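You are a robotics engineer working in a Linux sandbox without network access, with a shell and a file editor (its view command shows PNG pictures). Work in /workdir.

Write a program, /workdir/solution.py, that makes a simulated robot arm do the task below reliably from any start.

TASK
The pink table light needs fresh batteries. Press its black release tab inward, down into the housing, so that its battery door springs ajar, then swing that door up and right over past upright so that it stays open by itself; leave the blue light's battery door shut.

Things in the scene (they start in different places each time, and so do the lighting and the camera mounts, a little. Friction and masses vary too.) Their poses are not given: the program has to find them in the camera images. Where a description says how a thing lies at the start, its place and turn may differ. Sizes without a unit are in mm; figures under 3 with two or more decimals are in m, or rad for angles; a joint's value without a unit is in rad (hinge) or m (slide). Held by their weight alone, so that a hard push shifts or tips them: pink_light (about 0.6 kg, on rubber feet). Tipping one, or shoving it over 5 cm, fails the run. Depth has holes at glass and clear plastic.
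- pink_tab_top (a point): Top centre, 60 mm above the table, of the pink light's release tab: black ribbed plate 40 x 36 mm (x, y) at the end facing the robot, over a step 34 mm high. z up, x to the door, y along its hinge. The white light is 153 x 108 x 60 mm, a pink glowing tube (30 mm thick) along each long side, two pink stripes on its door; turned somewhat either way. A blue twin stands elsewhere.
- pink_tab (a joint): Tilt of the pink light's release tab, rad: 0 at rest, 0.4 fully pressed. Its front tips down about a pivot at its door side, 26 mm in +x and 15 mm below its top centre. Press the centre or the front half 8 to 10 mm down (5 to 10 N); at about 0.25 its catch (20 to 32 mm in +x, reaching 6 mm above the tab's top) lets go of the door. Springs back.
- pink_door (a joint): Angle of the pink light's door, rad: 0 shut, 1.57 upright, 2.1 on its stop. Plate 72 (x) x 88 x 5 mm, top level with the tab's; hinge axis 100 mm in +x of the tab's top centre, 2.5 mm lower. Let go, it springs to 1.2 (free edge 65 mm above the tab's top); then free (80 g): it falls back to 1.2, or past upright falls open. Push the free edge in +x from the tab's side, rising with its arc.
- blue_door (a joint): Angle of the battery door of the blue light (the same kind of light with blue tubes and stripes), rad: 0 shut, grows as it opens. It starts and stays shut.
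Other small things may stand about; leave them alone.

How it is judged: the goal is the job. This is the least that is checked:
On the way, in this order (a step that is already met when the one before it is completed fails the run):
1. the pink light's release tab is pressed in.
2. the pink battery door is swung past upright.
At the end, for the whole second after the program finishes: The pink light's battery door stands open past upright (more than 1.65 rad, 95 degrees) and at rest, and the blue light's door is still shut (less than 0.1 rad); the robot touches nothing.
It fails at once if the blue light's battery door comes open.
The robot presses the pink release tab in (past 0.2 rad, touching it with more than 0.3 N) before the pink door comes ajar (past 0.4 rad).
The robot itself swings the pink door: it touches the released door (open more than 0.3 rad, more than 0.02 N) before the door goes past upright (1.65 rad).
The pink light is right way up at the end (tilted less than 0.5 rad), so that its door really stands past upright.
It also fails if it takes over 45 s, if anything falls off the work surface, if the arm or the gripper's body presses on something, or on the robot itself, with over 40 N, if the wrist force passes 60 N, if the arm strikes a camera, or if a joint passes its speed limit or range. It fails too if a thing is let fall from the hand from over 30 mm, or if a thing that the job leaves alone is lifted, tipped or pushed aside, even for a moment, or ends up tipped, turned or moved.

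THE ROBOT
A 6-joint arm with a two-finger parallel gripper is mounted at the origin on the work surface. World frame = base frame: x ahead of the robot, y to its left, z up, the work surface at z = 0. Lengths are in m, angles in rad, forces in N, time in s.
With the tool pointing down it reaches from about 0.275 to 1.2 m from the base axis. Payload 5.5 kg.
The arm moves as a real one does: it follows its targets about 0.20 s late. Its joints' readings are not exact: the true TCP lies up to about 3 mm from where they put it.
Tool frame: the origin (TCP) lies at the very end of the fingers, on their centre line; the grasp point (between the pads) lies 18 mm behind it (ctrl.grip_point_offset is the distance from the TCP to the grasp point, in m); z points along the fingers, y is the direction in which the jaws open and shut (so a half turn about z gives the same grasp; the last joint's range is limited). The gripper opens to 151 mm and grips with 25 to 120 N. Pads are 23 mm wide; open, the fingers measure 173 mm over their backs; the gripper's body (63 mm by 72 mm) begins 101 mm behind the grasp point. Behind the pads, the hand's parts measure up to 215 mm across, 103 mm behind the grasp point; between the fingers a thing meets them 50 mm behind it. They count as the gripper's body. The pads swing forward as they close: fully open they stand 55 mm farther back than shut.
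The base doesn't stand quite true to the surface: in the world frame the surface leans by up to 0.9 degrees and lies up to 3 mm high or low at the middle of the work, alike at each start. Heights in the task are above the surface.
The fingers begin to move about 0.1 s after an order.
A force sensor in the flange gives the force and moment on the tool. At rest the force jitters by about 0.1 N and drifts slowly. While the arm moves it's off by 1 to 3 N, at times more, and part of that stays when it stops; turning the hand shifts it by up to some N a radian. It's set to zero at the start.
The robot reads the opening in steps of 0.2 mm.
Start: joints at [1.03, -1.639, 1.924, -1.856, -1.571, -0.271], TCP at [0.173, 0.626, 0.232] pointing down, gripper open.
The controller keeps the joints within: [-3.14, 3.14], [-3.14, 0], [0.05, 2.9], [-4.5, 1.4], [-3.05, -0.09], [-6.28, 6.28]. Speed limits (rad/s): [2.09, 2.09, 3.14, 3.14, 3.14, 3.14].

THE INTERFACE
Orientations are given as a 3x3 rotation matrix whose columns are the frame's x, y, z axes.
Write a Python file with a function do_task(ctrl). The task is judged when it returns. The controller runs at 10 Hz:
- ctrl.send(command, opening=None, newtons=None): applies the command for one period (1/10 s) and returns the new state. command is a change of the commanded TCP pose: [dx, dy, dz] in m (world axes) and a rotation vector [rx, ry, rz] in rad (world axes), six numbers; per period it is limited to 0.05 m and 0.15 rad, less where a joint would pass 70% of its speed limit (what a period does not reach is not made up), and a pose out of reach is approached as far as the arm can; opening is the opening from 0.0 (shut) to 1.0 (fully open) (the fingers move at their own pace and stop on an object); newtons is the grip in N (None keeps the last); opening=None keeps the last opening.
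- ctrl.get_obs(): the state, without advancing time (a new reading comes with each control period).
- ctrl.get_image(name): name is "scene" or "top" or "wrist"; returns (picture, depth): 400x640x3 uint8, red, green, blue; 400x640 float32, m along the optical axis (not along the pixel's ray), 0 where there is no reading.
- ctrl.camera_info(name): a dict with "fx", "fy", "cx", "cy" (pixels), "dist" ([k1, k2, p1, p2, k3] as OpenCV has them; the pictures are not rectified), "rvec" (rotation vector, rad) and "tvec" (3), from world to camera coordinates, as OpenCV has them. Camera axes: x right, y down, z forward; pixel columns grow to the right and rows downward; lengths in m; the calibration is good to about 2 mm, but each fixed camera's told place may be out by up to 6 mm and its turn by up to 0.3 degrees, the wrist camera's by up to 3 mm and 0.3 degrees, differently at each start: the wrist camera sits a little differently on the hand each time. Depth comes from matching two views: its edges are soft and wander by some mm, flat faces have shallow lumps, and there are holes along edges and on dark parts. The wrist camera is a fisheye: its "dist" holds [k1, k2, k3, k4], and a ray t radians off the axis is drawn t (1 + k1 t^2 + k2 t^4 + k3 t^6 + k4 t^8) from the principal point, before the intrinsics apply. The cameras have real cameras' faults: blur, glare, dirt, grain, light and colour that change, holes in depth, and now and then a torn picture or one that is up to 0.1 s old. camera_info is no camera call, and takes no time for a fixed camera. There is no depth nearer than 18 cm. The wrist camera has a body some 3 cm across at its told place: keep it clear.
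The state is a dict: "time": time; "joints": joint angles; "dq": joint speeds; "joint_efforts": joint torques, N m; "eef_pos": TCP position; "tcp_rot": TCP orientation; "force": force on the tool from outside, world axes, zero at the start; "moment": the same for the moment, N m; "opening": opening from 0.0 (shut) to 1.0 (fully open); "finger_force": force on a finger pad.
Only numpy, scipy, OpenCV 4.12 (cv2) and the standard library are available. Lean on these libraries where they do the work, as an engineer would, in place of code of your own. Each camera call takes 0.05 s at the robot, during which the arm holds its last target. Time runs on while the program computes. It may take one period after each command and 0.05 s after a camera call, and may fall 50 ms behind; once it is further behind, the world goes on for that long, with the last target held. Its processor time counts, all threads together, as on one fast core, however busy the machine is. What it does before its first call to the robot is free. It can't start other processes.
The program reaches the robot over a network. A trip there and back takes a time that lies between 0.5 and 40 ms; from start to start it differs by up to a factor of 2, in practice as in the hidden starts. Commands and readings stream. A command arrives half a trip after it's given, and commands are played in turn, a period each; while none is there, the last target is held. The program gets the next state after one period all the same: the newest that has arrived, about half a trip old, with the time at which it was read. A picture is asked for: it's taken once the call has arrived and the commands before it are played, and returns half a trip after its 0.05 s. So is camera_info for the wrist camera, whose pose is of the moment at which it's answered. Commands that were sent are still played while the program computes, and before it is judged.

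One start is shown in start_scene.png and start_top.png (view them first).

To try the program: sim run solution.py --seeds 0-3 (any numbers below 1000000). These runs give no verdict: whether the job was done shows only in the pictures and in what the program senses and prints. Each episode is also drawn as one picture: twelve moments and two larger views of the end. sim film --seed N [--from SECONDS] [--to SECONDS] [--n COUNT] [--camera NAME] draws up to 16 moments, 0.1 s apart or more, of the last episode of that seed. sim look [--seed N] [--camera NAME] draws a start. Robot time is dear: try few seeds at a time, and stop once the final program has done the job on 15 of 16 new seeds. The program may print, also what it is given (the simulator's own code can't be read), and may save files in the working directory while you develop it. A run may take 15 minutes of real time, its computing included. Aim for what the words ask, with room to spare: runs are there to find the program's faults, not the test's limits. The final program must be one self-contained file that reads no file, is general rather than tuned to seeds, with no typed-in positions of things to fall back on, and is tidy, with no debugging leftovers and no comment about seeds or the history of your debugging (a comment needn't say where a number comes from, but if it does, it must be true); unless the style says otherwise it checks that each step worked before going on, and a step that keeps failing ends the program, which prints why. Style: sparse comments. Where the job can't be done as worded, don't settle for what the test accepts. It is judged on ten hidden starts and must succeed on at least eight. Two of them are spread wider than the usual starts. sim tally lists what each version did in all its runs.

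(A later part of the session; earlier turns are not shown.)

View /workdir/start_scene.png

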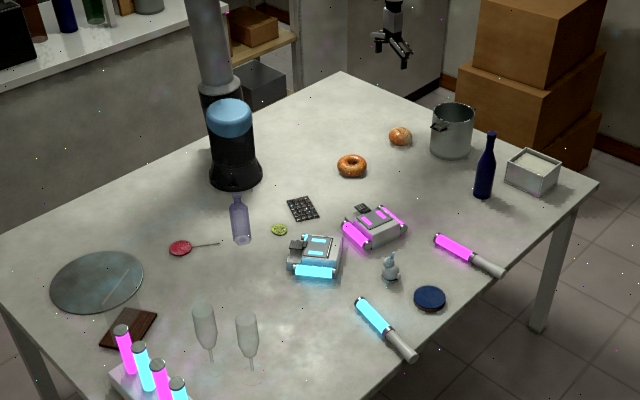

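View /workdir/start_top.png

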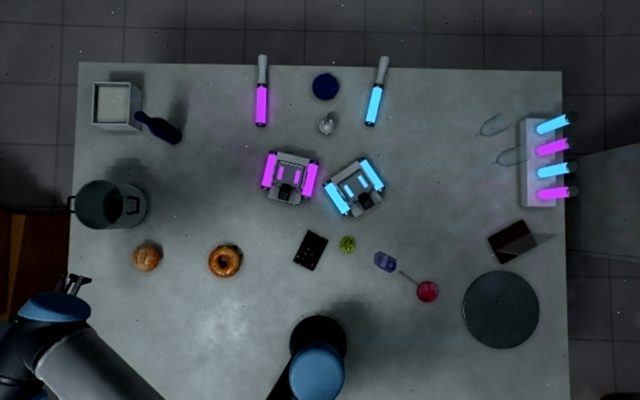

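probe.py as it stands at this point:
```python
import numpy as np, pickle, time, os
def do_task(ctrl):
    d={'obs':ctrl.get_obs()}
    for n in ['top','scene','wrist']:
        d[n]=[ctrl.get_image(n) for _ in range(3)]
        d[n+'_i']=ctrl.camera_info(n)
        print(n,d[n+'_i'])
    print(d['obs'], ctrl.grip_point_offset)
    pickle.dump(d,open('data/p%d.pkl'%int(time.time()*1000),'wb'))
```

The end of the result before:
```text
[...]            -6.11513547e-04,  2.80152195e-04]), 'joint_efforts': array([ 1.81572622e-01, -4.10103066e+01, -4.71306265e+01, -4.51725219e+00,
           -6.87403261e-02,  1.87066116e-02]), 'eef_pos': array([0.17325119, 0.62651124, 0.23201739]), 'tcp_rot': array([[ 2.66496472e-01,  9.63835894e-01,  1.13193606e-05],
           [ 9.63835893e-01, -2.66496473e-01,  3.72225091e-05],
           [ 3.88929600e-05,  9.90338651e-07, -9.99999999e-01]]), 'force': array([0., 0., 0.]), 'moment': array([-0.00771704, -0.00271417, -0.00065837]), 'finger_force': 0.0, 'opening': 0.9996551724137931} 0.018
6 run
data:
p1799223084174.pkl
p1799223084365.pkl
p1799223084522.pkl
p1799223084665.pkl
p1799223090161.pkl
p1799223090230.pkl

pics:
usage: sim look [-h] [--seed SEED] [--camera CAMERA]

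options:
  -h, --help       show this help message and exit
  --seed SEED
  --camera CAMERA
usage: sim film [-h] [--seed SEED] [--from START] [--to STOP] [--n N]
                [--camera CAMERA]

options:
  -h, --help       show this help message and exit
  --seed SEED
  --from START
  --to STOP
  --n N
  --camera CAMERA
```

```bash
cd /workdir; cat > v.py <<'E'
import pickle,glob,cv2,numpy as np
fs=sorted(glob.glob('data/p*.pkl'))
ims=[pickle.load(open(f,'rb')) for f in fs]
t=[d['top'][0][0][...,::-1] for d in ims]
cv2.imwrite('a.png',np.vstack([np.hstack(t[i:i+2]) for i in (0,2,4)]))
d=ims[0]
def dv(x,a,b): 
    c=cv2.applyColorMap(np.clip((x-a)/(b-a)*255,0,255).astype('u1'),cv2.COLORMAP_JET);c[x==0]=0;return c
cv2.imwrite('b.png',np.vstack([np.hstack([d['wrist'][0][0][...,::-1],dv(d['wrist'][0][1],.15,.6)]),np.hstack([cv2.resize(d['top'][0][0][120:240,230:422,::-1],(640,400)),cv2.resize(dv(d['top'][0][1],1.15,1.3)[120:240,230:422],(640,400))])]))
R=cv2.Rodrigues(d['wrist_i']['rvec'])[0];c=-R.T@d['wrist_i']['tvec'];o=d['obs']
print(o['tcp_rot'].T@(c-o['eef_pos']));print(o['tcp_rot'].T@R.T)
for n in ['top','scene']:
  R=cv2.Rodrigues(d[n+'_i']['rvec'])[0];print(-R.T@d[n+'_i']['tvec'])
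E
python3 v.py
```

View /workdir/a.png

View /workdir/b.png

```text
[ 0.08536787 -0.00968361 -0.22240389]
[[ 4.66469450e-04 -9.47742200e-01 -3.19036838e-01]
 [ 9.99997806e-01  1.09356997e-03 -1.78648329e-03]
 [ 2.04201471e-03 -3.19035305e-01  9.47740631e-01]]
[ 0.41947373 -0.00449959  1.25604008]
[ 1.59334706 -1.16433431  1.37954297]
```

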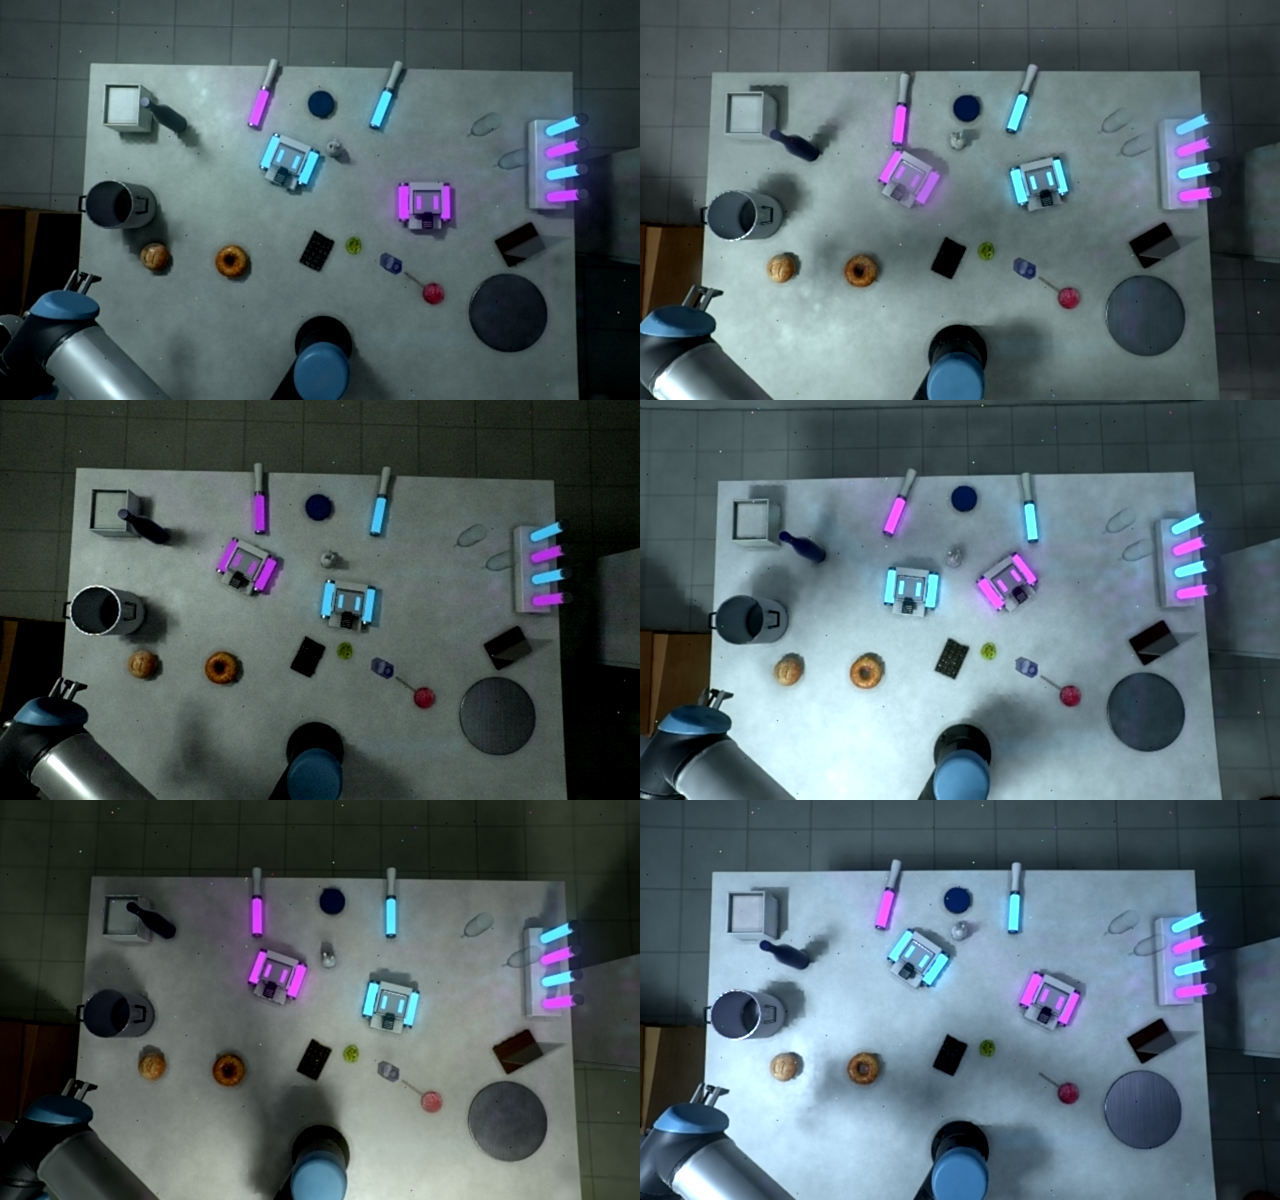

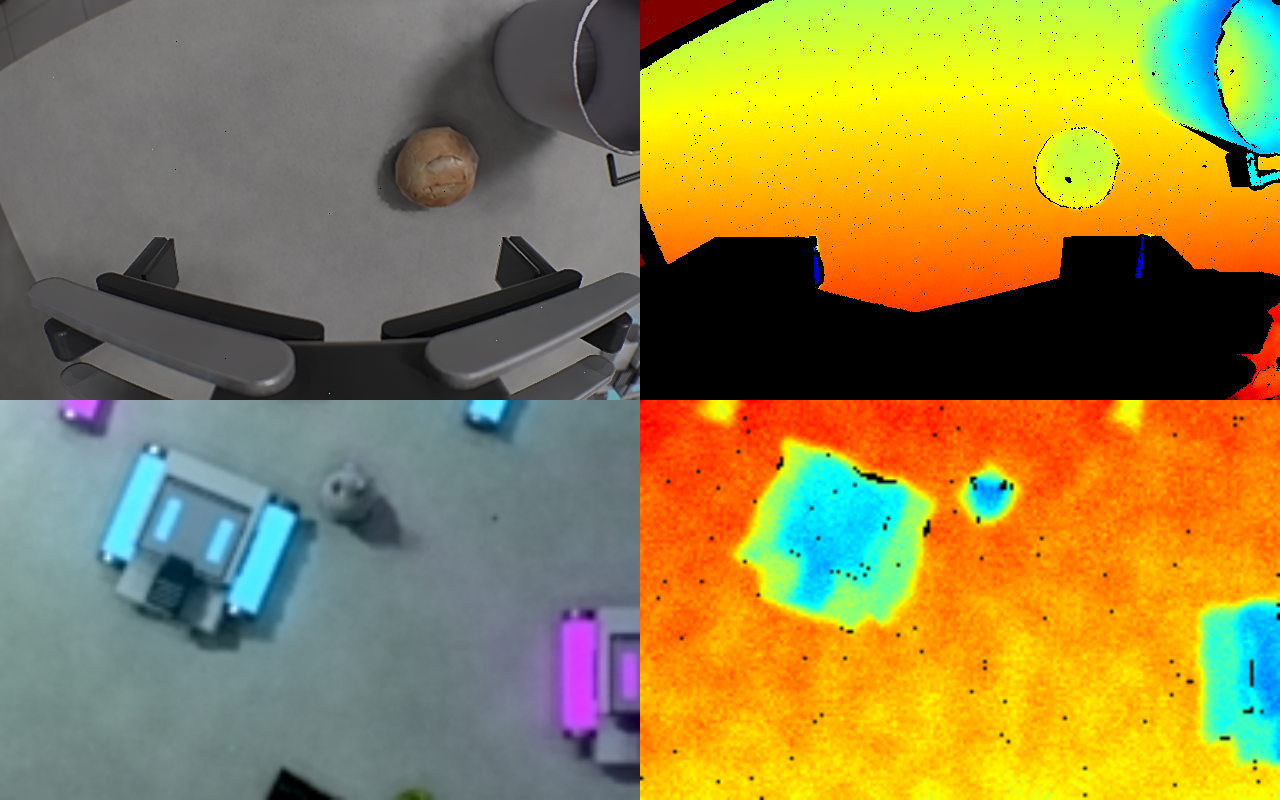

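```bash
cd /workdir; cat > v.py <<'E'
import pickle,glob,cv2,numpy as np
fs=sorted(glob.glob('data/p*.pkl'))
out=[]
for f in fs:
    d=pickle.load(open(f,'rb')); i=d['top_i']; im,dep=d['top'][0]
    K=np.array([[i['fx'],0,i['cx']],[0,i['fy'],i['cy']],[0,0,1]])
    xs,ys=np.meshgrid(np.arange(.2,.95,.003),np.arange(-.75,.75,.003),indexing='ij')
    P=np.stack([xs,ys,xs*0+.04],-1).reshape(-1,3)
    uv=cv2.projectPoints(P,i['rvec'],i['tvec'],K,i['dist'])[0].reshape(*xs.shape,2).astype('f4')
    o=cv2.remap(im,uv,None,cv2.INTER_LINEAR).astype('f4')
    pk=np.minimum(o[...,0],o[...,2])-o[...,1]
    R=cv2.Rodrigues(i['rvec'])[0]
    u,v=np.meshgrid(np.arange(640.),np.arange(400.))
    n=cv2.undistortPoints(np.stack([u,v],-1).reshape(-1,1,2),K,i['dist']).reshape(400,640,2)
    W=(np.dstack([n,np.ones((400,640))])*dep[...,None]-i['tvec'])@R
    h=cv2.remap(np.where(dep>0,W[...,2],0).astype('f4'),uv,None,cv2.INTER_NEAREST)
    print(np.median(h),pk.max())
    out.append(np.hstack([o[...,::-1],np.dstack([np.clip(pk*2,0,255)]*3),cv2.applyColorMap(np.clip((h+.02)/.15*255,0,255).astype('u1'),cv2.COLORMAP_JET)]))
cv2.imwrite('a.png',np.vstack(out))
E
python3 v.py
```

View /workdir/a.png

```text
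0.002389895 160.0
0.0013838946 173.0
0.012749006 144.0
0.0064491336 168.0
-0.0024017426 178.0
0.0054967143 168.0
[ WARN:0@0.430] global loadsave.cpp:1063 imwrite_ Unsupported depth image for selected encoder is fallbacked to CV_8U.
```

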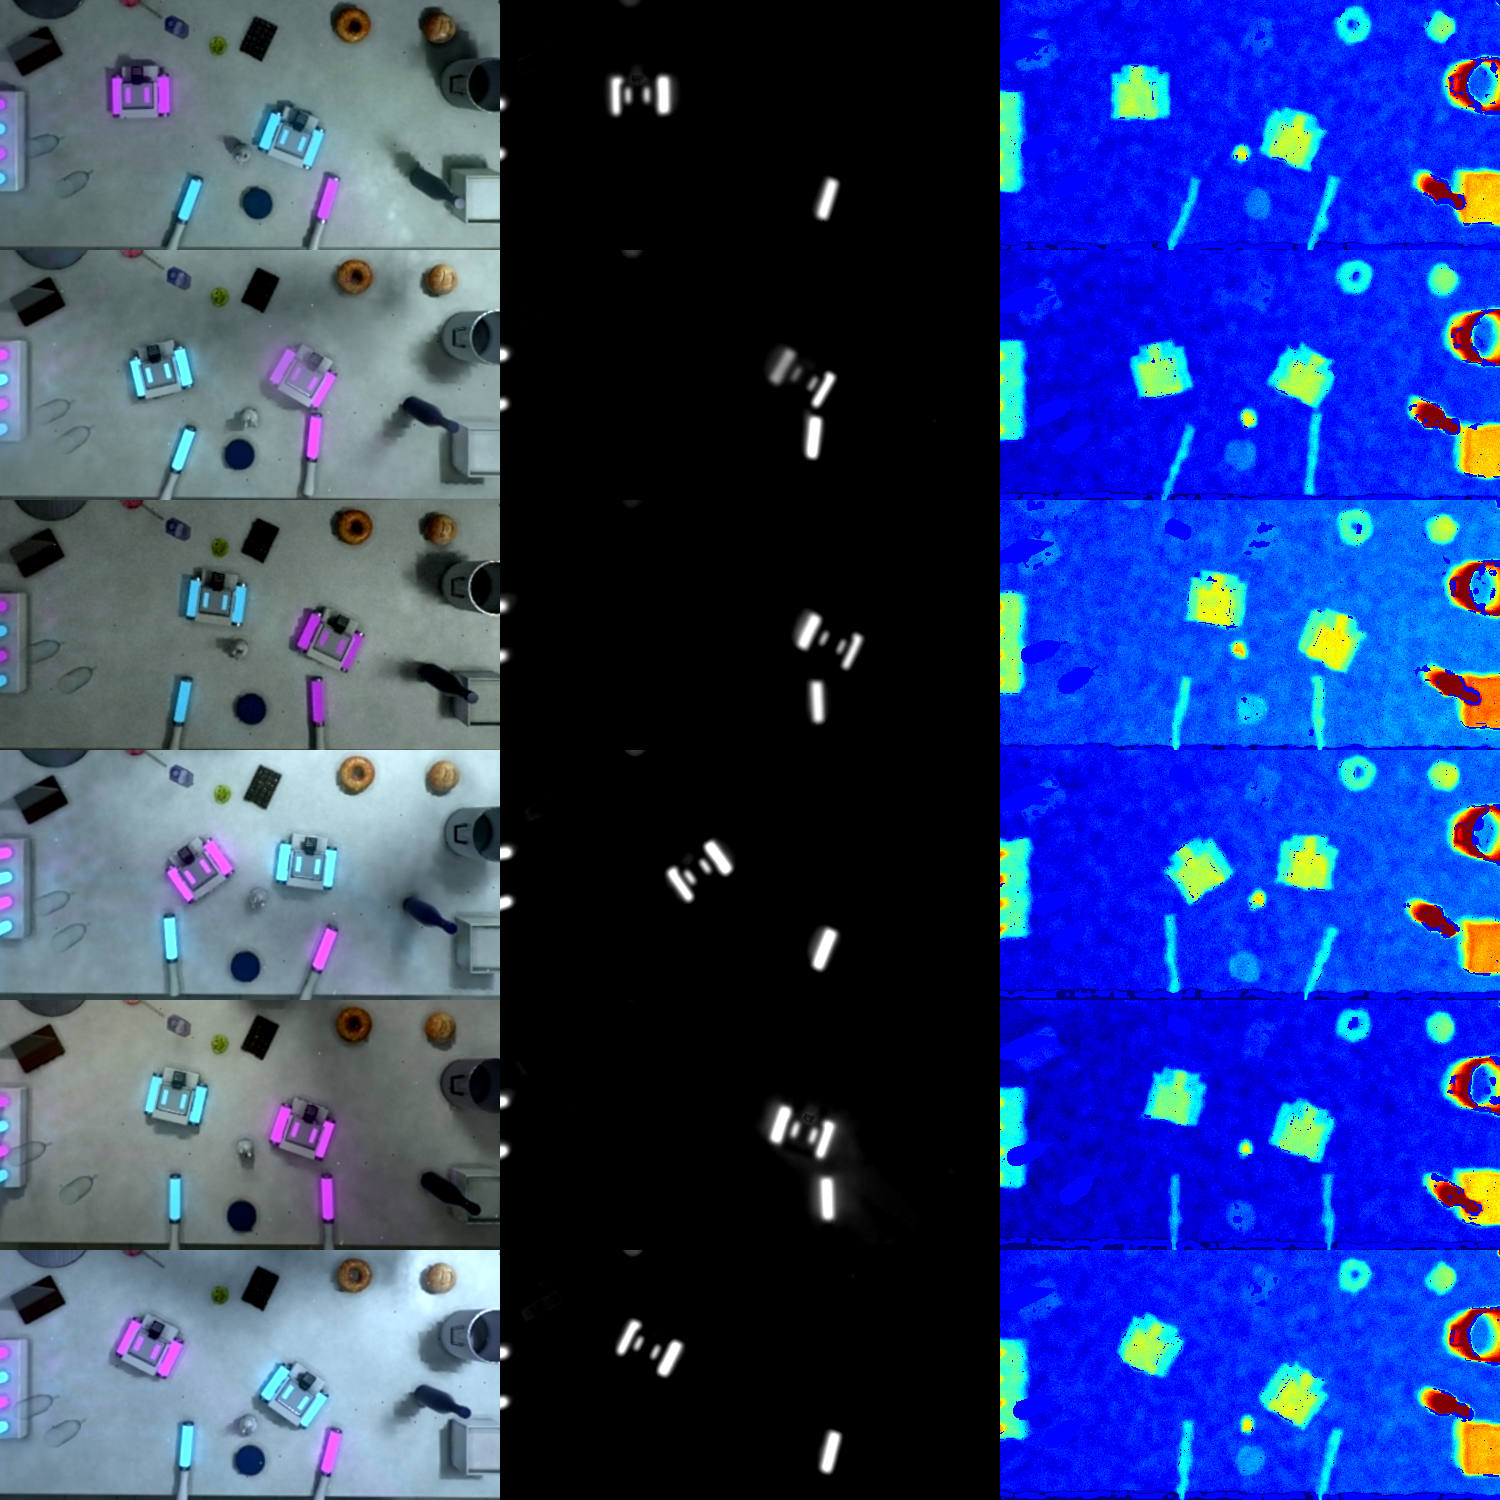

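```bash
cd /workdir; cat > lib0.py <<'E'
import cv2
import numpy as np
from scipy.spatial.transform import Rotation

def down(yaw):
    c, s = np.cos(yaw), np.sin(yaw)
    return np.array([[c, s, 0], [s, -c, 0], [0, 0, -1.0]])

class View:
    def __init__(self, ctrl, name):
        self.rgb, self.depth = ctrl.get_image(name)
        self.set(ctrl.camera_info(name), name)
    def set(self, info, name):
        self.info = info
        self.fisheye = name == "wrist"
        self.rot = cv2.Rodrigues(np.asarray(info["rvec"], float))[0]
        self.shift = np.asarray(info["tvec"], float)
        self.K = np.array([[info["fx"], 0, info["cx"]], [0, info["fy"], info["cy"]], [0, 0, 1]])
        self.dist = np.asarray(info["dist"], float)
    def project(self, P):
        c = (P.reshape(-1, 3) @ self.rot.T + self.shift)[:, None]
        z = np.zeros(3)
        f = cv2.fisheye.projectPoints if self.fisheye else cv2.projectPoints
        return f(c, z, z, self.K, self.dist)[0].reshape(*P.shape[:-1], 2).astype('f4')
    def cloud(self):
        u,v=np.meshgrid(np.arange(640.),np.arange(400.))
        f = cv2.fisheye.undistortPoints if self.fisheye else cv2.undistortPoints
        n=f(np.stack([u,v],-1).reshape(-1,1,2),self.K,self.dist).reshape(400,640,2)
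        W=(np.dstack([n,np.ones((400,640))])*self.depth[...,None]-self.shift)@self.rot
        W[self.depth==0]=np.nan
        return W
def coarse(v):
    r=.005
    xs,ys=np.meshgrid(np.arange(.15,1.0,r),np.arange(-.7,.7,r),indexing='ij')
    o=cv2.remap(v.rgb,v.project(np.stack([xs,ys,xs*0+.04],-1)),None,cv2.INTER_LINEAR).astype('f4')
    pk=np.clip(np.minimum(o[...,0],o[...,2])-o[...,1],0,60)
    a,b=np.meshgrid(*[np.arange(-22,23)*r]*2,indexing='ij')
    best=(-1,)
    for yaw in np.radians(np.arange(-80,81,4)):
        x=a*np.cos(yaw)+b*np.sin(yaw);y=abs(-a*np.sin(yaw)+b*np.cos(yaw))
        T=((abs(x)<.054)&(abs(y-.07)<.015))|((abs(x)<.021)&(abs(y-.024)<.007))
        T=cv2.GaussianBlur(T.astype('f4'),(0,0),1)
        s=cv2.matchTemplate(pk,T-T.mean(),cv2.TM_CCORR)
        i=np.unravel_index(s.argmax(),s.shape)
        if s[i]>best[0]: best=(s[i],xs[i[0]+22,0],ys[0,i[1]+22],yaw)
    return best
E
cat lib0.py > probe.py; cat >> probe.py <<'E'
import pickle,time
def do_task(ctrl):
    o=ctrl.get_obs(); st={'p':o['eef_pos'].copy(),'R':o['tcp_rot'].copy()}
    def move(p,R,v=.3,wait=5):
        d=np.array(p)-st['p']; w=Rotation.from_matrix(R@st['R'].T).as_rotvec()
        n=int(max(np.linalg.norm(d)/v,np.linalg.norm(w)/.8,.2)*15)+1
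        s=np.diff((1-np.cos(np.linspace(0,np.pi,n+1)))/2)
        for k in s: ctrl.send(np.r_[d*k,w*k],opening=0.)
        st['p']=np.array(p);st['R']=R
        for k in range(wait): o=ctrl.send(np.zeros(6))
        print(ctrl.get_obs()['time'],ctrl.get_obs()['eef_pos']-p,ctrl.get_obs()['force'])
    v=View(ctrl,'top'); s,x,y,yaw=coarse(v); print(s,x,y,yaw)
    ex=np.array([np.cos(yaw),np.sin(yaw),0]); c=np.array([x,y,0])
    move(st['p']+[0,0,.12],st['R'],wait=0)
    move(c-ex*.06+[0,0,.35],down(yaw),wait=0)
    out=[]
    for dx,z in [(-.06,.2),(-.03,.13),(-.07,.10)]:
        move(c+ex*dx+[0,0,z],down(yaw))
        w=View(ctrl,'wrist'); out.append((w.rgb,w.depth,w.info,ctrl.get_obs()))
    pickle.dump(((x,y,yaw),out),open('data/w%d.pkl'%int(time.time()*1000),'wb'))
E
sim run probe.py --seeds 1-3
cat > v.py <<'E'
import pickle,glob,cv2,numpy as np
from lib0 import *
rows=[]
for f in sorted(glob.glob('data/w*.pkl')):
    _,out=pickle.load(open(f,'rb'))
    rows.append(np.hstack([o[0][...,::-1] for o in out]))
cv2.imwrite('a.png',np.vstack(rows))
E
python3 v.py
```

View /workdir/a.png

```text
seed 1: ran (9.82 s)
  peaks (forces smoothed over 0.04 s; joint_speed as a share of its limit): {'wrist_N': 1.96, 'joint_speed': 0.39}
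  printed:
    12275.154 0.5600000000000004 -0.15499999999999947 0.5585053606381855
    0.7583 [ 0.0003929   0.00066446 -0.02833391] [ 0.04739665  1.03426929 -0.83645066]
    5.1583 [-2.50813224e-03  6.16688778e-03 -1.13077076e-05] [-2.11595793 -0.23927226  0.77703477]
    6.4583 [-3.71609716e-06  1.86075041e-05  2.64736089e-04] [-3.17530385  0.12158213  0.25414402]
    7.4417 [-1.53582962e-04 -5.73685604e-05  3.44257596e-04] [-3.01118287 -0.59943057  0.65152844]
    8.425 [0.00018265 0.00011209 0.00014974] [-2.26657612 -0.30329183  0.31028923]
seed 2: ran (8.73 s)
  peaks (forces smoothed over 0.04 s; joint_speed as a share of its limit): {'wrist_N': 1.94, 'joint_speed': 0.21}
  printed:
    11521.6455 0.6250000000000004 0.24000000000000088 -0.4188790204786391
    0.7583 [ 0.00040794  0.00064652 -0.02831619] [ 0.11557826 -0.50965836  0.72116554]
    4.0583 [-5.23177015e-03  4.86720123e-03  8.49524192e-06] [-0.52844347 -1.16306605 -0.50236355]
    5.3583 [-6.23550471e-06 -4.65472230e-07  2.46931838e-04] [-2.11688888 -0.91516731  0.72391326]
    6.35 [-1.48010055e-04  7.13800883e-05  3.51129446e-04] [-1.15496367 -1.17611866  0.14681224]
    7.3417 [ 2.07709377e-04 -6.27781477e-05  1.93712695e-04] [-2.68512917 -0.56421362  0.185442  ]
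seed 3: ran (10.28 s)
  peaks (forces smoothed over 0.04 s; joint_speed as a share of its limit): {'wrist_N': 1.95, 'joint_speed': 0.49}
  printed:
    11495.521 0.4850000000000003 -0.33499999999999963 0.06981317007977318
    0.6583 [ 0.00046929  0.00079226 -0.03398001] [-0.2340646   0.20367774  0.16582274]
    5.6583 [-1.35434568e-03  5.32555467e-03 -2.93412857e-05] [ 0.26492616 -1.47427016 -0.84818304]
    6.9583 [2.11902976e-06 2.44099261e-05 2.18365702e-04] [-0.50534209 -1.30215426 -0.40774909]
    7.9333 [-1.11155232e-04 -1.42623413e-05  3.32663414e-04] [ 0.16850473 -1.518747   -0.44986452]
    8.9083 [1.94362645e-04 2.80441084e-05 1.29973095e-04] [ 0.06587966 -0.92617818 -0.75356789]
seed 1 drawn, picture: /workdir/pics/film_9_1.png
seed 2 drawn, picture: /workdir/pics/film_9_2.png
seed 3 drawn, picture: /workdir/pics/film_9_3.png
3 run
```

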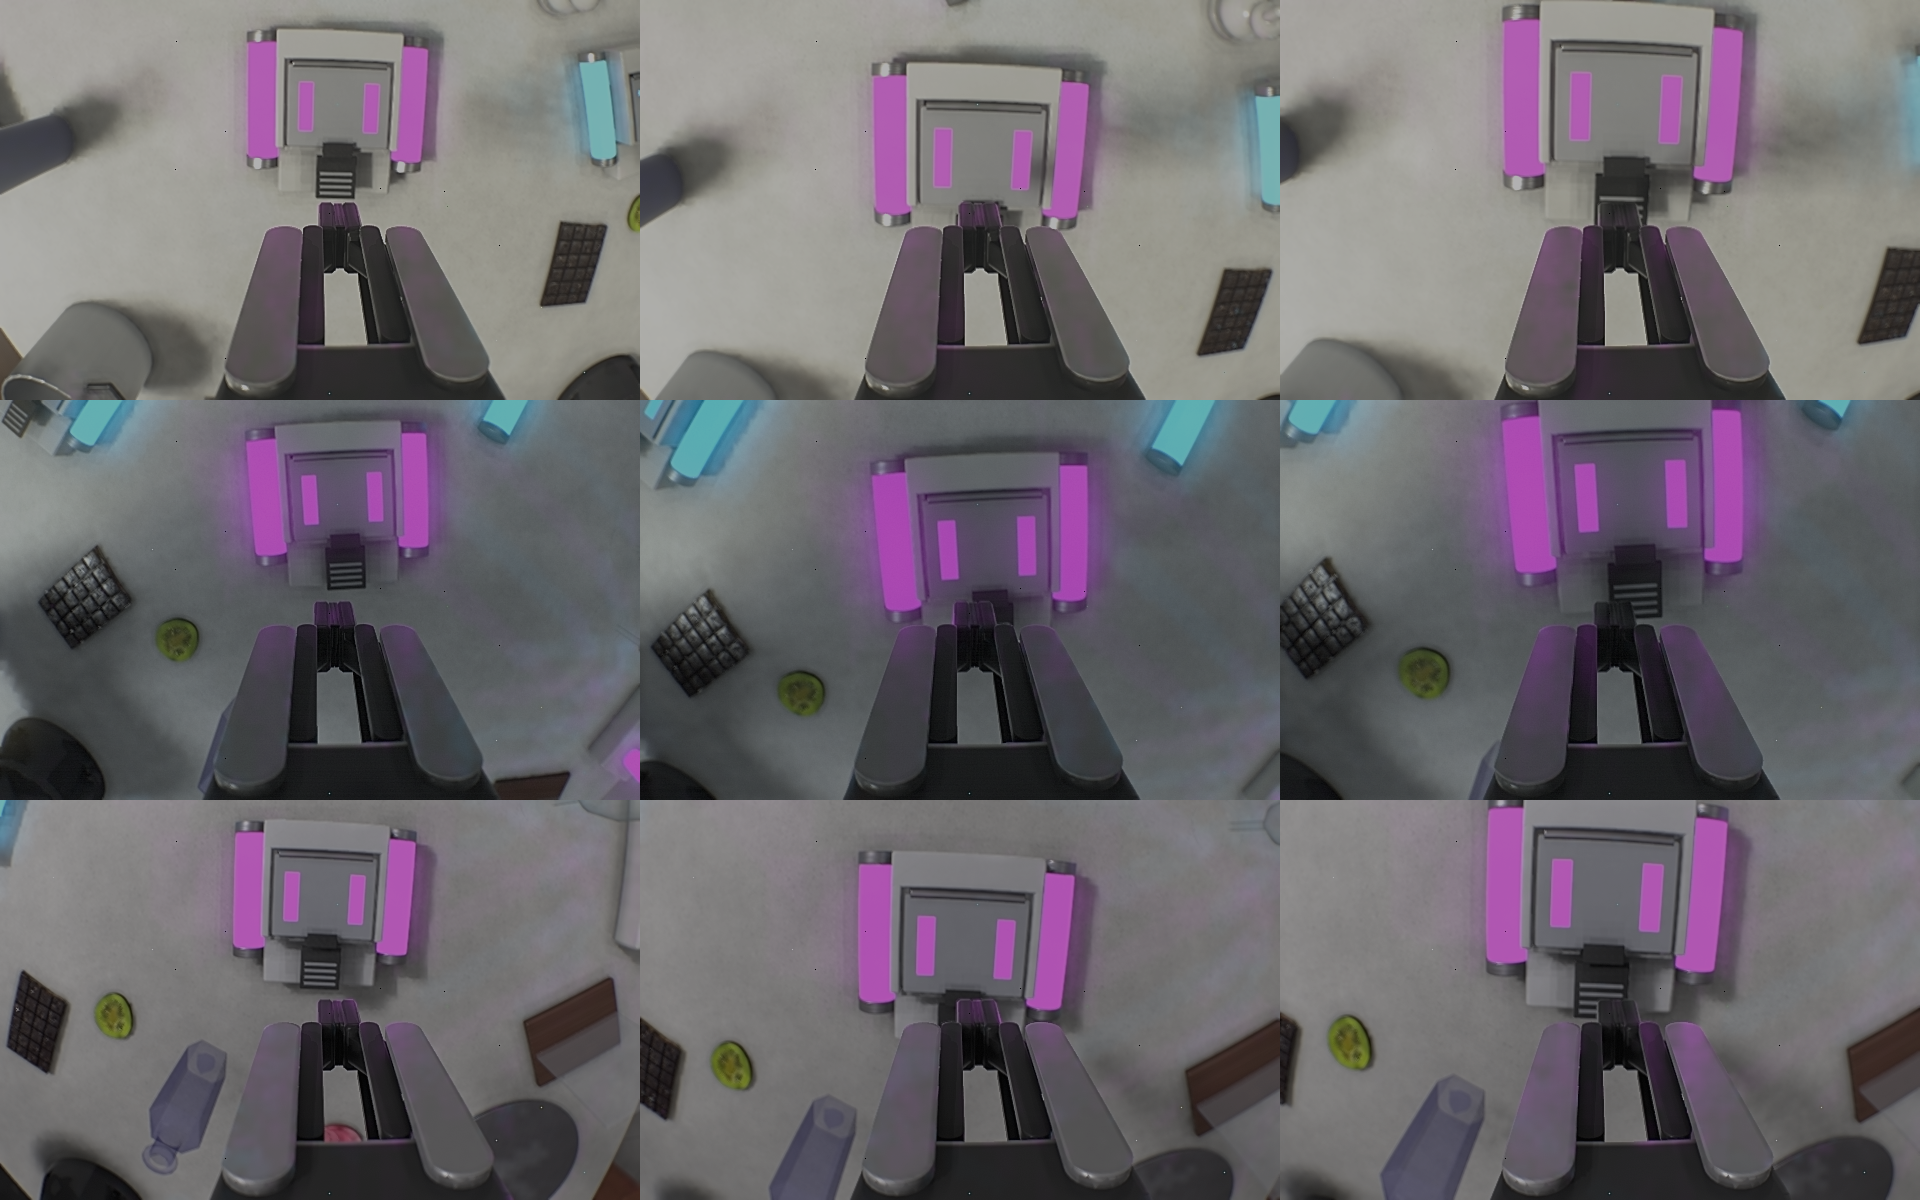

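```bash
cd /workdir; cat > v.py <<'E'
import pickle,glob,cv2,numpy as np
from lib0 import *
rows=[]
for f in sorted(glob.glob('data/w*.pkl')):
    (x,y,yaw),out=pickle.load(open(f,'rb'))
    row=[]
    for k,o in enumerate(out):
        v=View.__new__(View);v.rgb,v.depth=o[:2];v.set(o[2],'wrist')
        W=v.cloud(); F=down(yaw)*[1,-1,-1]
        L=(W-[x,y,0])@F
        z=np.nanmedian(L[(abs(L[...,0]+.005)<.02)&(abs(L[...,1])<.03)][:,2])
        tz=np.nanmedian(L[(abs(L[...,0]-.0)<.06)&(abs(abs(L[...,1])-.13)<.02)][:,2])
        r=.0005
        a,b=np.meshgrid(np.arange(-.11,.08,r),np.arange(-.1,.1,r),indexing='ij')
        uv=v.project(np.stack([a,b,a*0+z],-1)@F.T+[x,y,0])
        im=cv2.remap(v.rgb,uv,None,cv2.INTER_LINEAR); o=im.astype('f4')
        pk=np.minimum(o[...,0],o[...,2])-o[...,1]
        m=(pk>.7*np.percentile(pk,95))&(abs(b)<.045)
        n,lab,st,ce=cv2.connectedComponentsWithStats(m.astype('u1'))
        C=[(ce[i][1]*r-.11,ce[i][0]*r-.1,st[i,3]*r,st[i,4]/st[i,3]*r) for i in range(1,n) if st[i,4]>1000]
        print(round(z,4),round(tz,4),np.round(np.array(C)*1000,1).tolist())
        if k==0:
            C=np.array(C);c=C[:,:2].mean(0);d=C[1,:2]-C[0,:2];d*=np.sign(d[1]);yw=yaw+np.arctan2(-d[0],d[1]);F2=down(yw)*[1,-1,-1]
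            uv=v.project(np.stack([a,b,a*0+z],-1)@F2.T+[x,y,0]+F@np.r_[c,0])
            im=cv2.remap(v.rgb,uv,None,cv2.INTER_LINEAR)
            g=im.mean(2)[:,185:215].mean(1)
            print([(int(round(a[i,0]*1000)),int(g[i])) for i in range(40,330,2)])
            h=cv2.remap(W[...,2].astype('f4'),uv,None,cv2.INTER_NEAREST)
            row+=[im[...,::-1],cv2.applyColorMap(np.clip(np.nan_to_num(h)/.08*255,0,255).astype('u1'),cv2.COLORMAP_JET)]
    rows.append(np.vstack(row))
cv2.imwrite('a.png',np.hstack(rows))
E
python3 v.py
```

View /workdir/a.png

View /workdir/pics/film_9_3.png

```text
0.0647 0.004 [[-12.6, -33.5, 41.5, 11.0], [-11.2, 22.4, 41.0, 10.8]]
[(-90, 67), (-89, 65), (-88, 68), (-87, 89), (-86, 128), (-85, 152), (-84, 153), (-83, 142), (-82, 102), (-81, 44), (-80, 35), (-79, 61), (-78, 102), (-77, 126), (-76, 108), (-75, 64), (-74, 35), (-73, 55), (-72, 100), (-71, 123), (-70, 104), (-69, 60), (-68, 38), (-67, 59), (-66, 101), (-65, 125), (-64, 107), (-63, 62), (-62, 35), (-61, 56), (-60, 102), (-59, 125), (-58, 106), (-57, 63), (-56, 44), (-55, 47), (-54, 49), (-53, 50), (-52, 50), (-51, 49), (-50, 49), (-49, 47), (-48, 45), (-47, 44), (-46, 44), (-45, 43), (-44, 46), (-43, 49), (-42, 50), (-41, 49), (-40, 49), (-39, 49), (-38, 49), (-37, 50), (-36, 50), (-35, 49), (-34, 49), (-33, 46), (-32, 48), (-31, 66), (-30, 90), (-29, 104), (-28, 109), (-27, 113), (-26, 118), (-25, 122), (-24, 124), (-23, 123), (-22, 123), (-21, 123), (-20, 123), (-19, 123), (-18, 123), (-17, 124), (-16, 124), (-15, 124), (-14, 124), (-13, 124), (-12, 124), (-11, 124), (-10, 125), (-9, 125), (-8, 124), (-7, 125), (-6, 125), (-5, 125), (-4, 125), (-3, 125), (-2, 125), (-1, 126), (0, 126), (1, 126), (2, 126), (3, 126), (4, 126), (5, 126), (6, 126), (7, 126), (8, 127), (9, 127), (10, 126), (11, 127), (12, 127), (13, 127), (14, 126), (15, 126), (16, 126), (17, 126), (18, 126), (19, 126), (20, 126), (21, 126), (22, 126), (23, 126), (24, 126), (25, 126), (26, 126), (27, 126), (28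, 126), (29, 125), (30, 124), (31, 123), (32, 125), (33, 121), (34, 93), (35, 69), (36, 86), (37, 97), (38, 91), (39, 72), (40, 58), (41, 88), (42, 131), (43, 153), (44, 155), (45, 153), (46, 153), (47, 154), (48, 154), (49, 154), (50, 154), (51, 154), (52, 154), (53, 154), (54, 154)]
0.0649 0.0039 [[-12.1, -33.5, 41.5, 11.5], [-10.5, 22.4, 41.5, 11.0]]
0.0644 0.0037 [[-12.5, -33.6, 42.0, 11.4], [-10.8, 22.3, 41.5, 11.1]]
0.0632 0.0027 [[-5.6, 19.0, 42.0, 11.5], [-2.3, -36.9, 42.0, 11.7]]
[(-90, 82), (-89, 82), (-88, 82), (-87, 81), (-86, 81), (-85, 81), (-84, 82), (-83, 81), (-82, 65), (-81, 37), (-80, 22), (-79, 27), (-78, 53), (-77, 73), (-76, 70), (-75, 46), (-74, 25), (-73, 27), (-72, 53), (-71, 73), (-70, 69), (-69, 45), (-68, 25), (-67, 29), (-66, 55), (-65, 75), (-64, 69), (-63, 45), (-62, 25), (-61, 31), (-60, 57), (-59, 75), (-58, 68), (-57, 44), (-56, 29), (-55, 32), (-54, 33), (-53, 33), (-52, 35), (-51, 36), (-50, 35), (-49, 34), (-48, 33), (-47, 33), (-46, 33), (-45, 33), (-44, 36), (-43, 39), (-42, 41), (-41, 41), (-40, 41), (-39, 42), (-38, 42), (-37, 43), (-36, 43), (-35, 44), (-34, 43), (-33, 42), (-32, 45), (-31, 59), (-30, 69), (-29, 70), (-28, 71), (-27, 75), (-26, 81), (-25, 84), (-24, 86), (-23, 86), (-22, 86), (-21, 87), (-20, 87), (-19, 87), (-18, 88), (-17, 88), (-16, 89), (-15, 90), (-14, 89), (-13, 90), (-12, 90), (-11, 91), (-10, 92), (-9, 91), (-8, 92), (-7, 92), (-6, 92), (-5, 95), (-4, 93), (-3, 93), (-2, 94), (-1, 94), (0, 94), (1, 93), (2, 94), (3, 94), (4, 94), (5, 95), (6, 94), (7, 95), (8, 95), (9, 95), (10, 94), (11, 94), (12, 94), (13, 94), (14, 94), (15, 94), (16, 94), (17, 93), (18, 93), (19, 93), (20, 93), (21, 92), (22, 92), (23, 92), (24, 91), (25, 91), (26, 91), (27, 91), (28, 91), (29, 90), (30, 89), (31, 89), (32, 90), (33, 84), (34, 66), (35, 59), (36, 75), (37, 81), (38, 70), (39, 51), (40, 46), (41, 69), (42, 94), (43, 106), (44, 107), (45, 106), (46, 107), (47, 107), (48, 106), (49, 106), (50, 106), (51, 106), (52, 106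), (53, 106), (54, 106)]
0.0633 0.0025 [[-5.4, 18.6, 42.0, 11.4], [-1.9, -37.2, 42.0, 11.6]]
0.0628 0.0024 [[-5.7, 18.4, 42.0, 11.6], [-2.4, -37.4, 42.0, 11.9]]
0.061 0.0004 [[-5.5, -21.1, 41.5, 11.3], [-2.7, 34.9, 42.0, 10.8]]
[(-90, 99), (-89, 97), (-88, 91), (-87, 83), (-86, 74), (-85, 71), (-84, 71), (-83, 65), (-82, 48), (-81, 32), (-80, 31), (-79, 48), (-78, 83), (-77, 102), (-76, 87), (-75, 50), (-74, 29), (-73, 44), (-72, 82), (-71, 103), (-70, 89), (-69, 49), (-68, 28), (-67, 46), (-66, 84), (-65, 104), (-64, 88), (-63, 48), (-62, 27), (-61, 46), (-60, 83), (-59, 105), (-58, 90), (-57, 52), (-56, 32), (-55, 37), (-54, 39), (-53, 40), (-52, 41), (-51, 40), (-50, 39), (-49, 37), (-48, 34), (-47, 29), (-46, 23), (-45, 22), (-44, 29), (-43, 37), (-42, 40), (-41, 39), (-40, 38), (-39, 38), (-38, 38), (-37, 37), (-36, 37), (-35, 37), (-34, 35), (-33, 33), (-32, 49), (-31, 76), (-30, 89), (-29, 88), (-28, 88), (-27, 93), (-26, 99), (-25, 103), (-24, 104), (-23, 103), (-22, 102), (-21, 103), (-20, 103), (-19, 103), (-18, 103), (-17, 103), (-16, 103), (-15, 104), (-14, 104), (-13, 104), (-12, 104), (-11, 105), (-10, 105), (-9, 105), (-8, 105), (-7, 105), (-6, 105), (-5, 105), (-4, 105), (-3, 105), (-2, 106), (-1, 106), (0, 106), (1, 106), (2, 106), (3, 106), (4, 106), (5, 106), (6, 106), (7, 106), (8, 106), (9, 107), (10, 106), (11, 106), (12, 106), (13, 106), (14, 106), (15, 107), (16, 107), (17, 107), (18, 107), (19, 107), (20, 107), (21, 107), (22, 107), (23, 107), (24, 107), (25, 107), (26, 107), (27, 107), (28, 106), (29, 105), (30, 104), (31, 102), (32, 103), (33, 98), (34, 73), (35, 58), (36, 79), (37, 90), (38, 80), (39, 61), (40, 43), (41, 56), (42, 96), (43, 123), (44, 130), (45, 128), (46, 128), (47, 129), (48, 129), (49, 129), (50, 129), (51, 129), (52, 129), (53, 129), (54, 130)]
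0.0612 0.0006 [[-5.1, -21.5, 42.0, 11.3], [-2.5, 34.5, 41.5, 11.2]]
0.061 0.0006 [[-5.4, -21.8, 42.0, 11.6], [-2.7, 34.2, 42.0, 11.3]]
```

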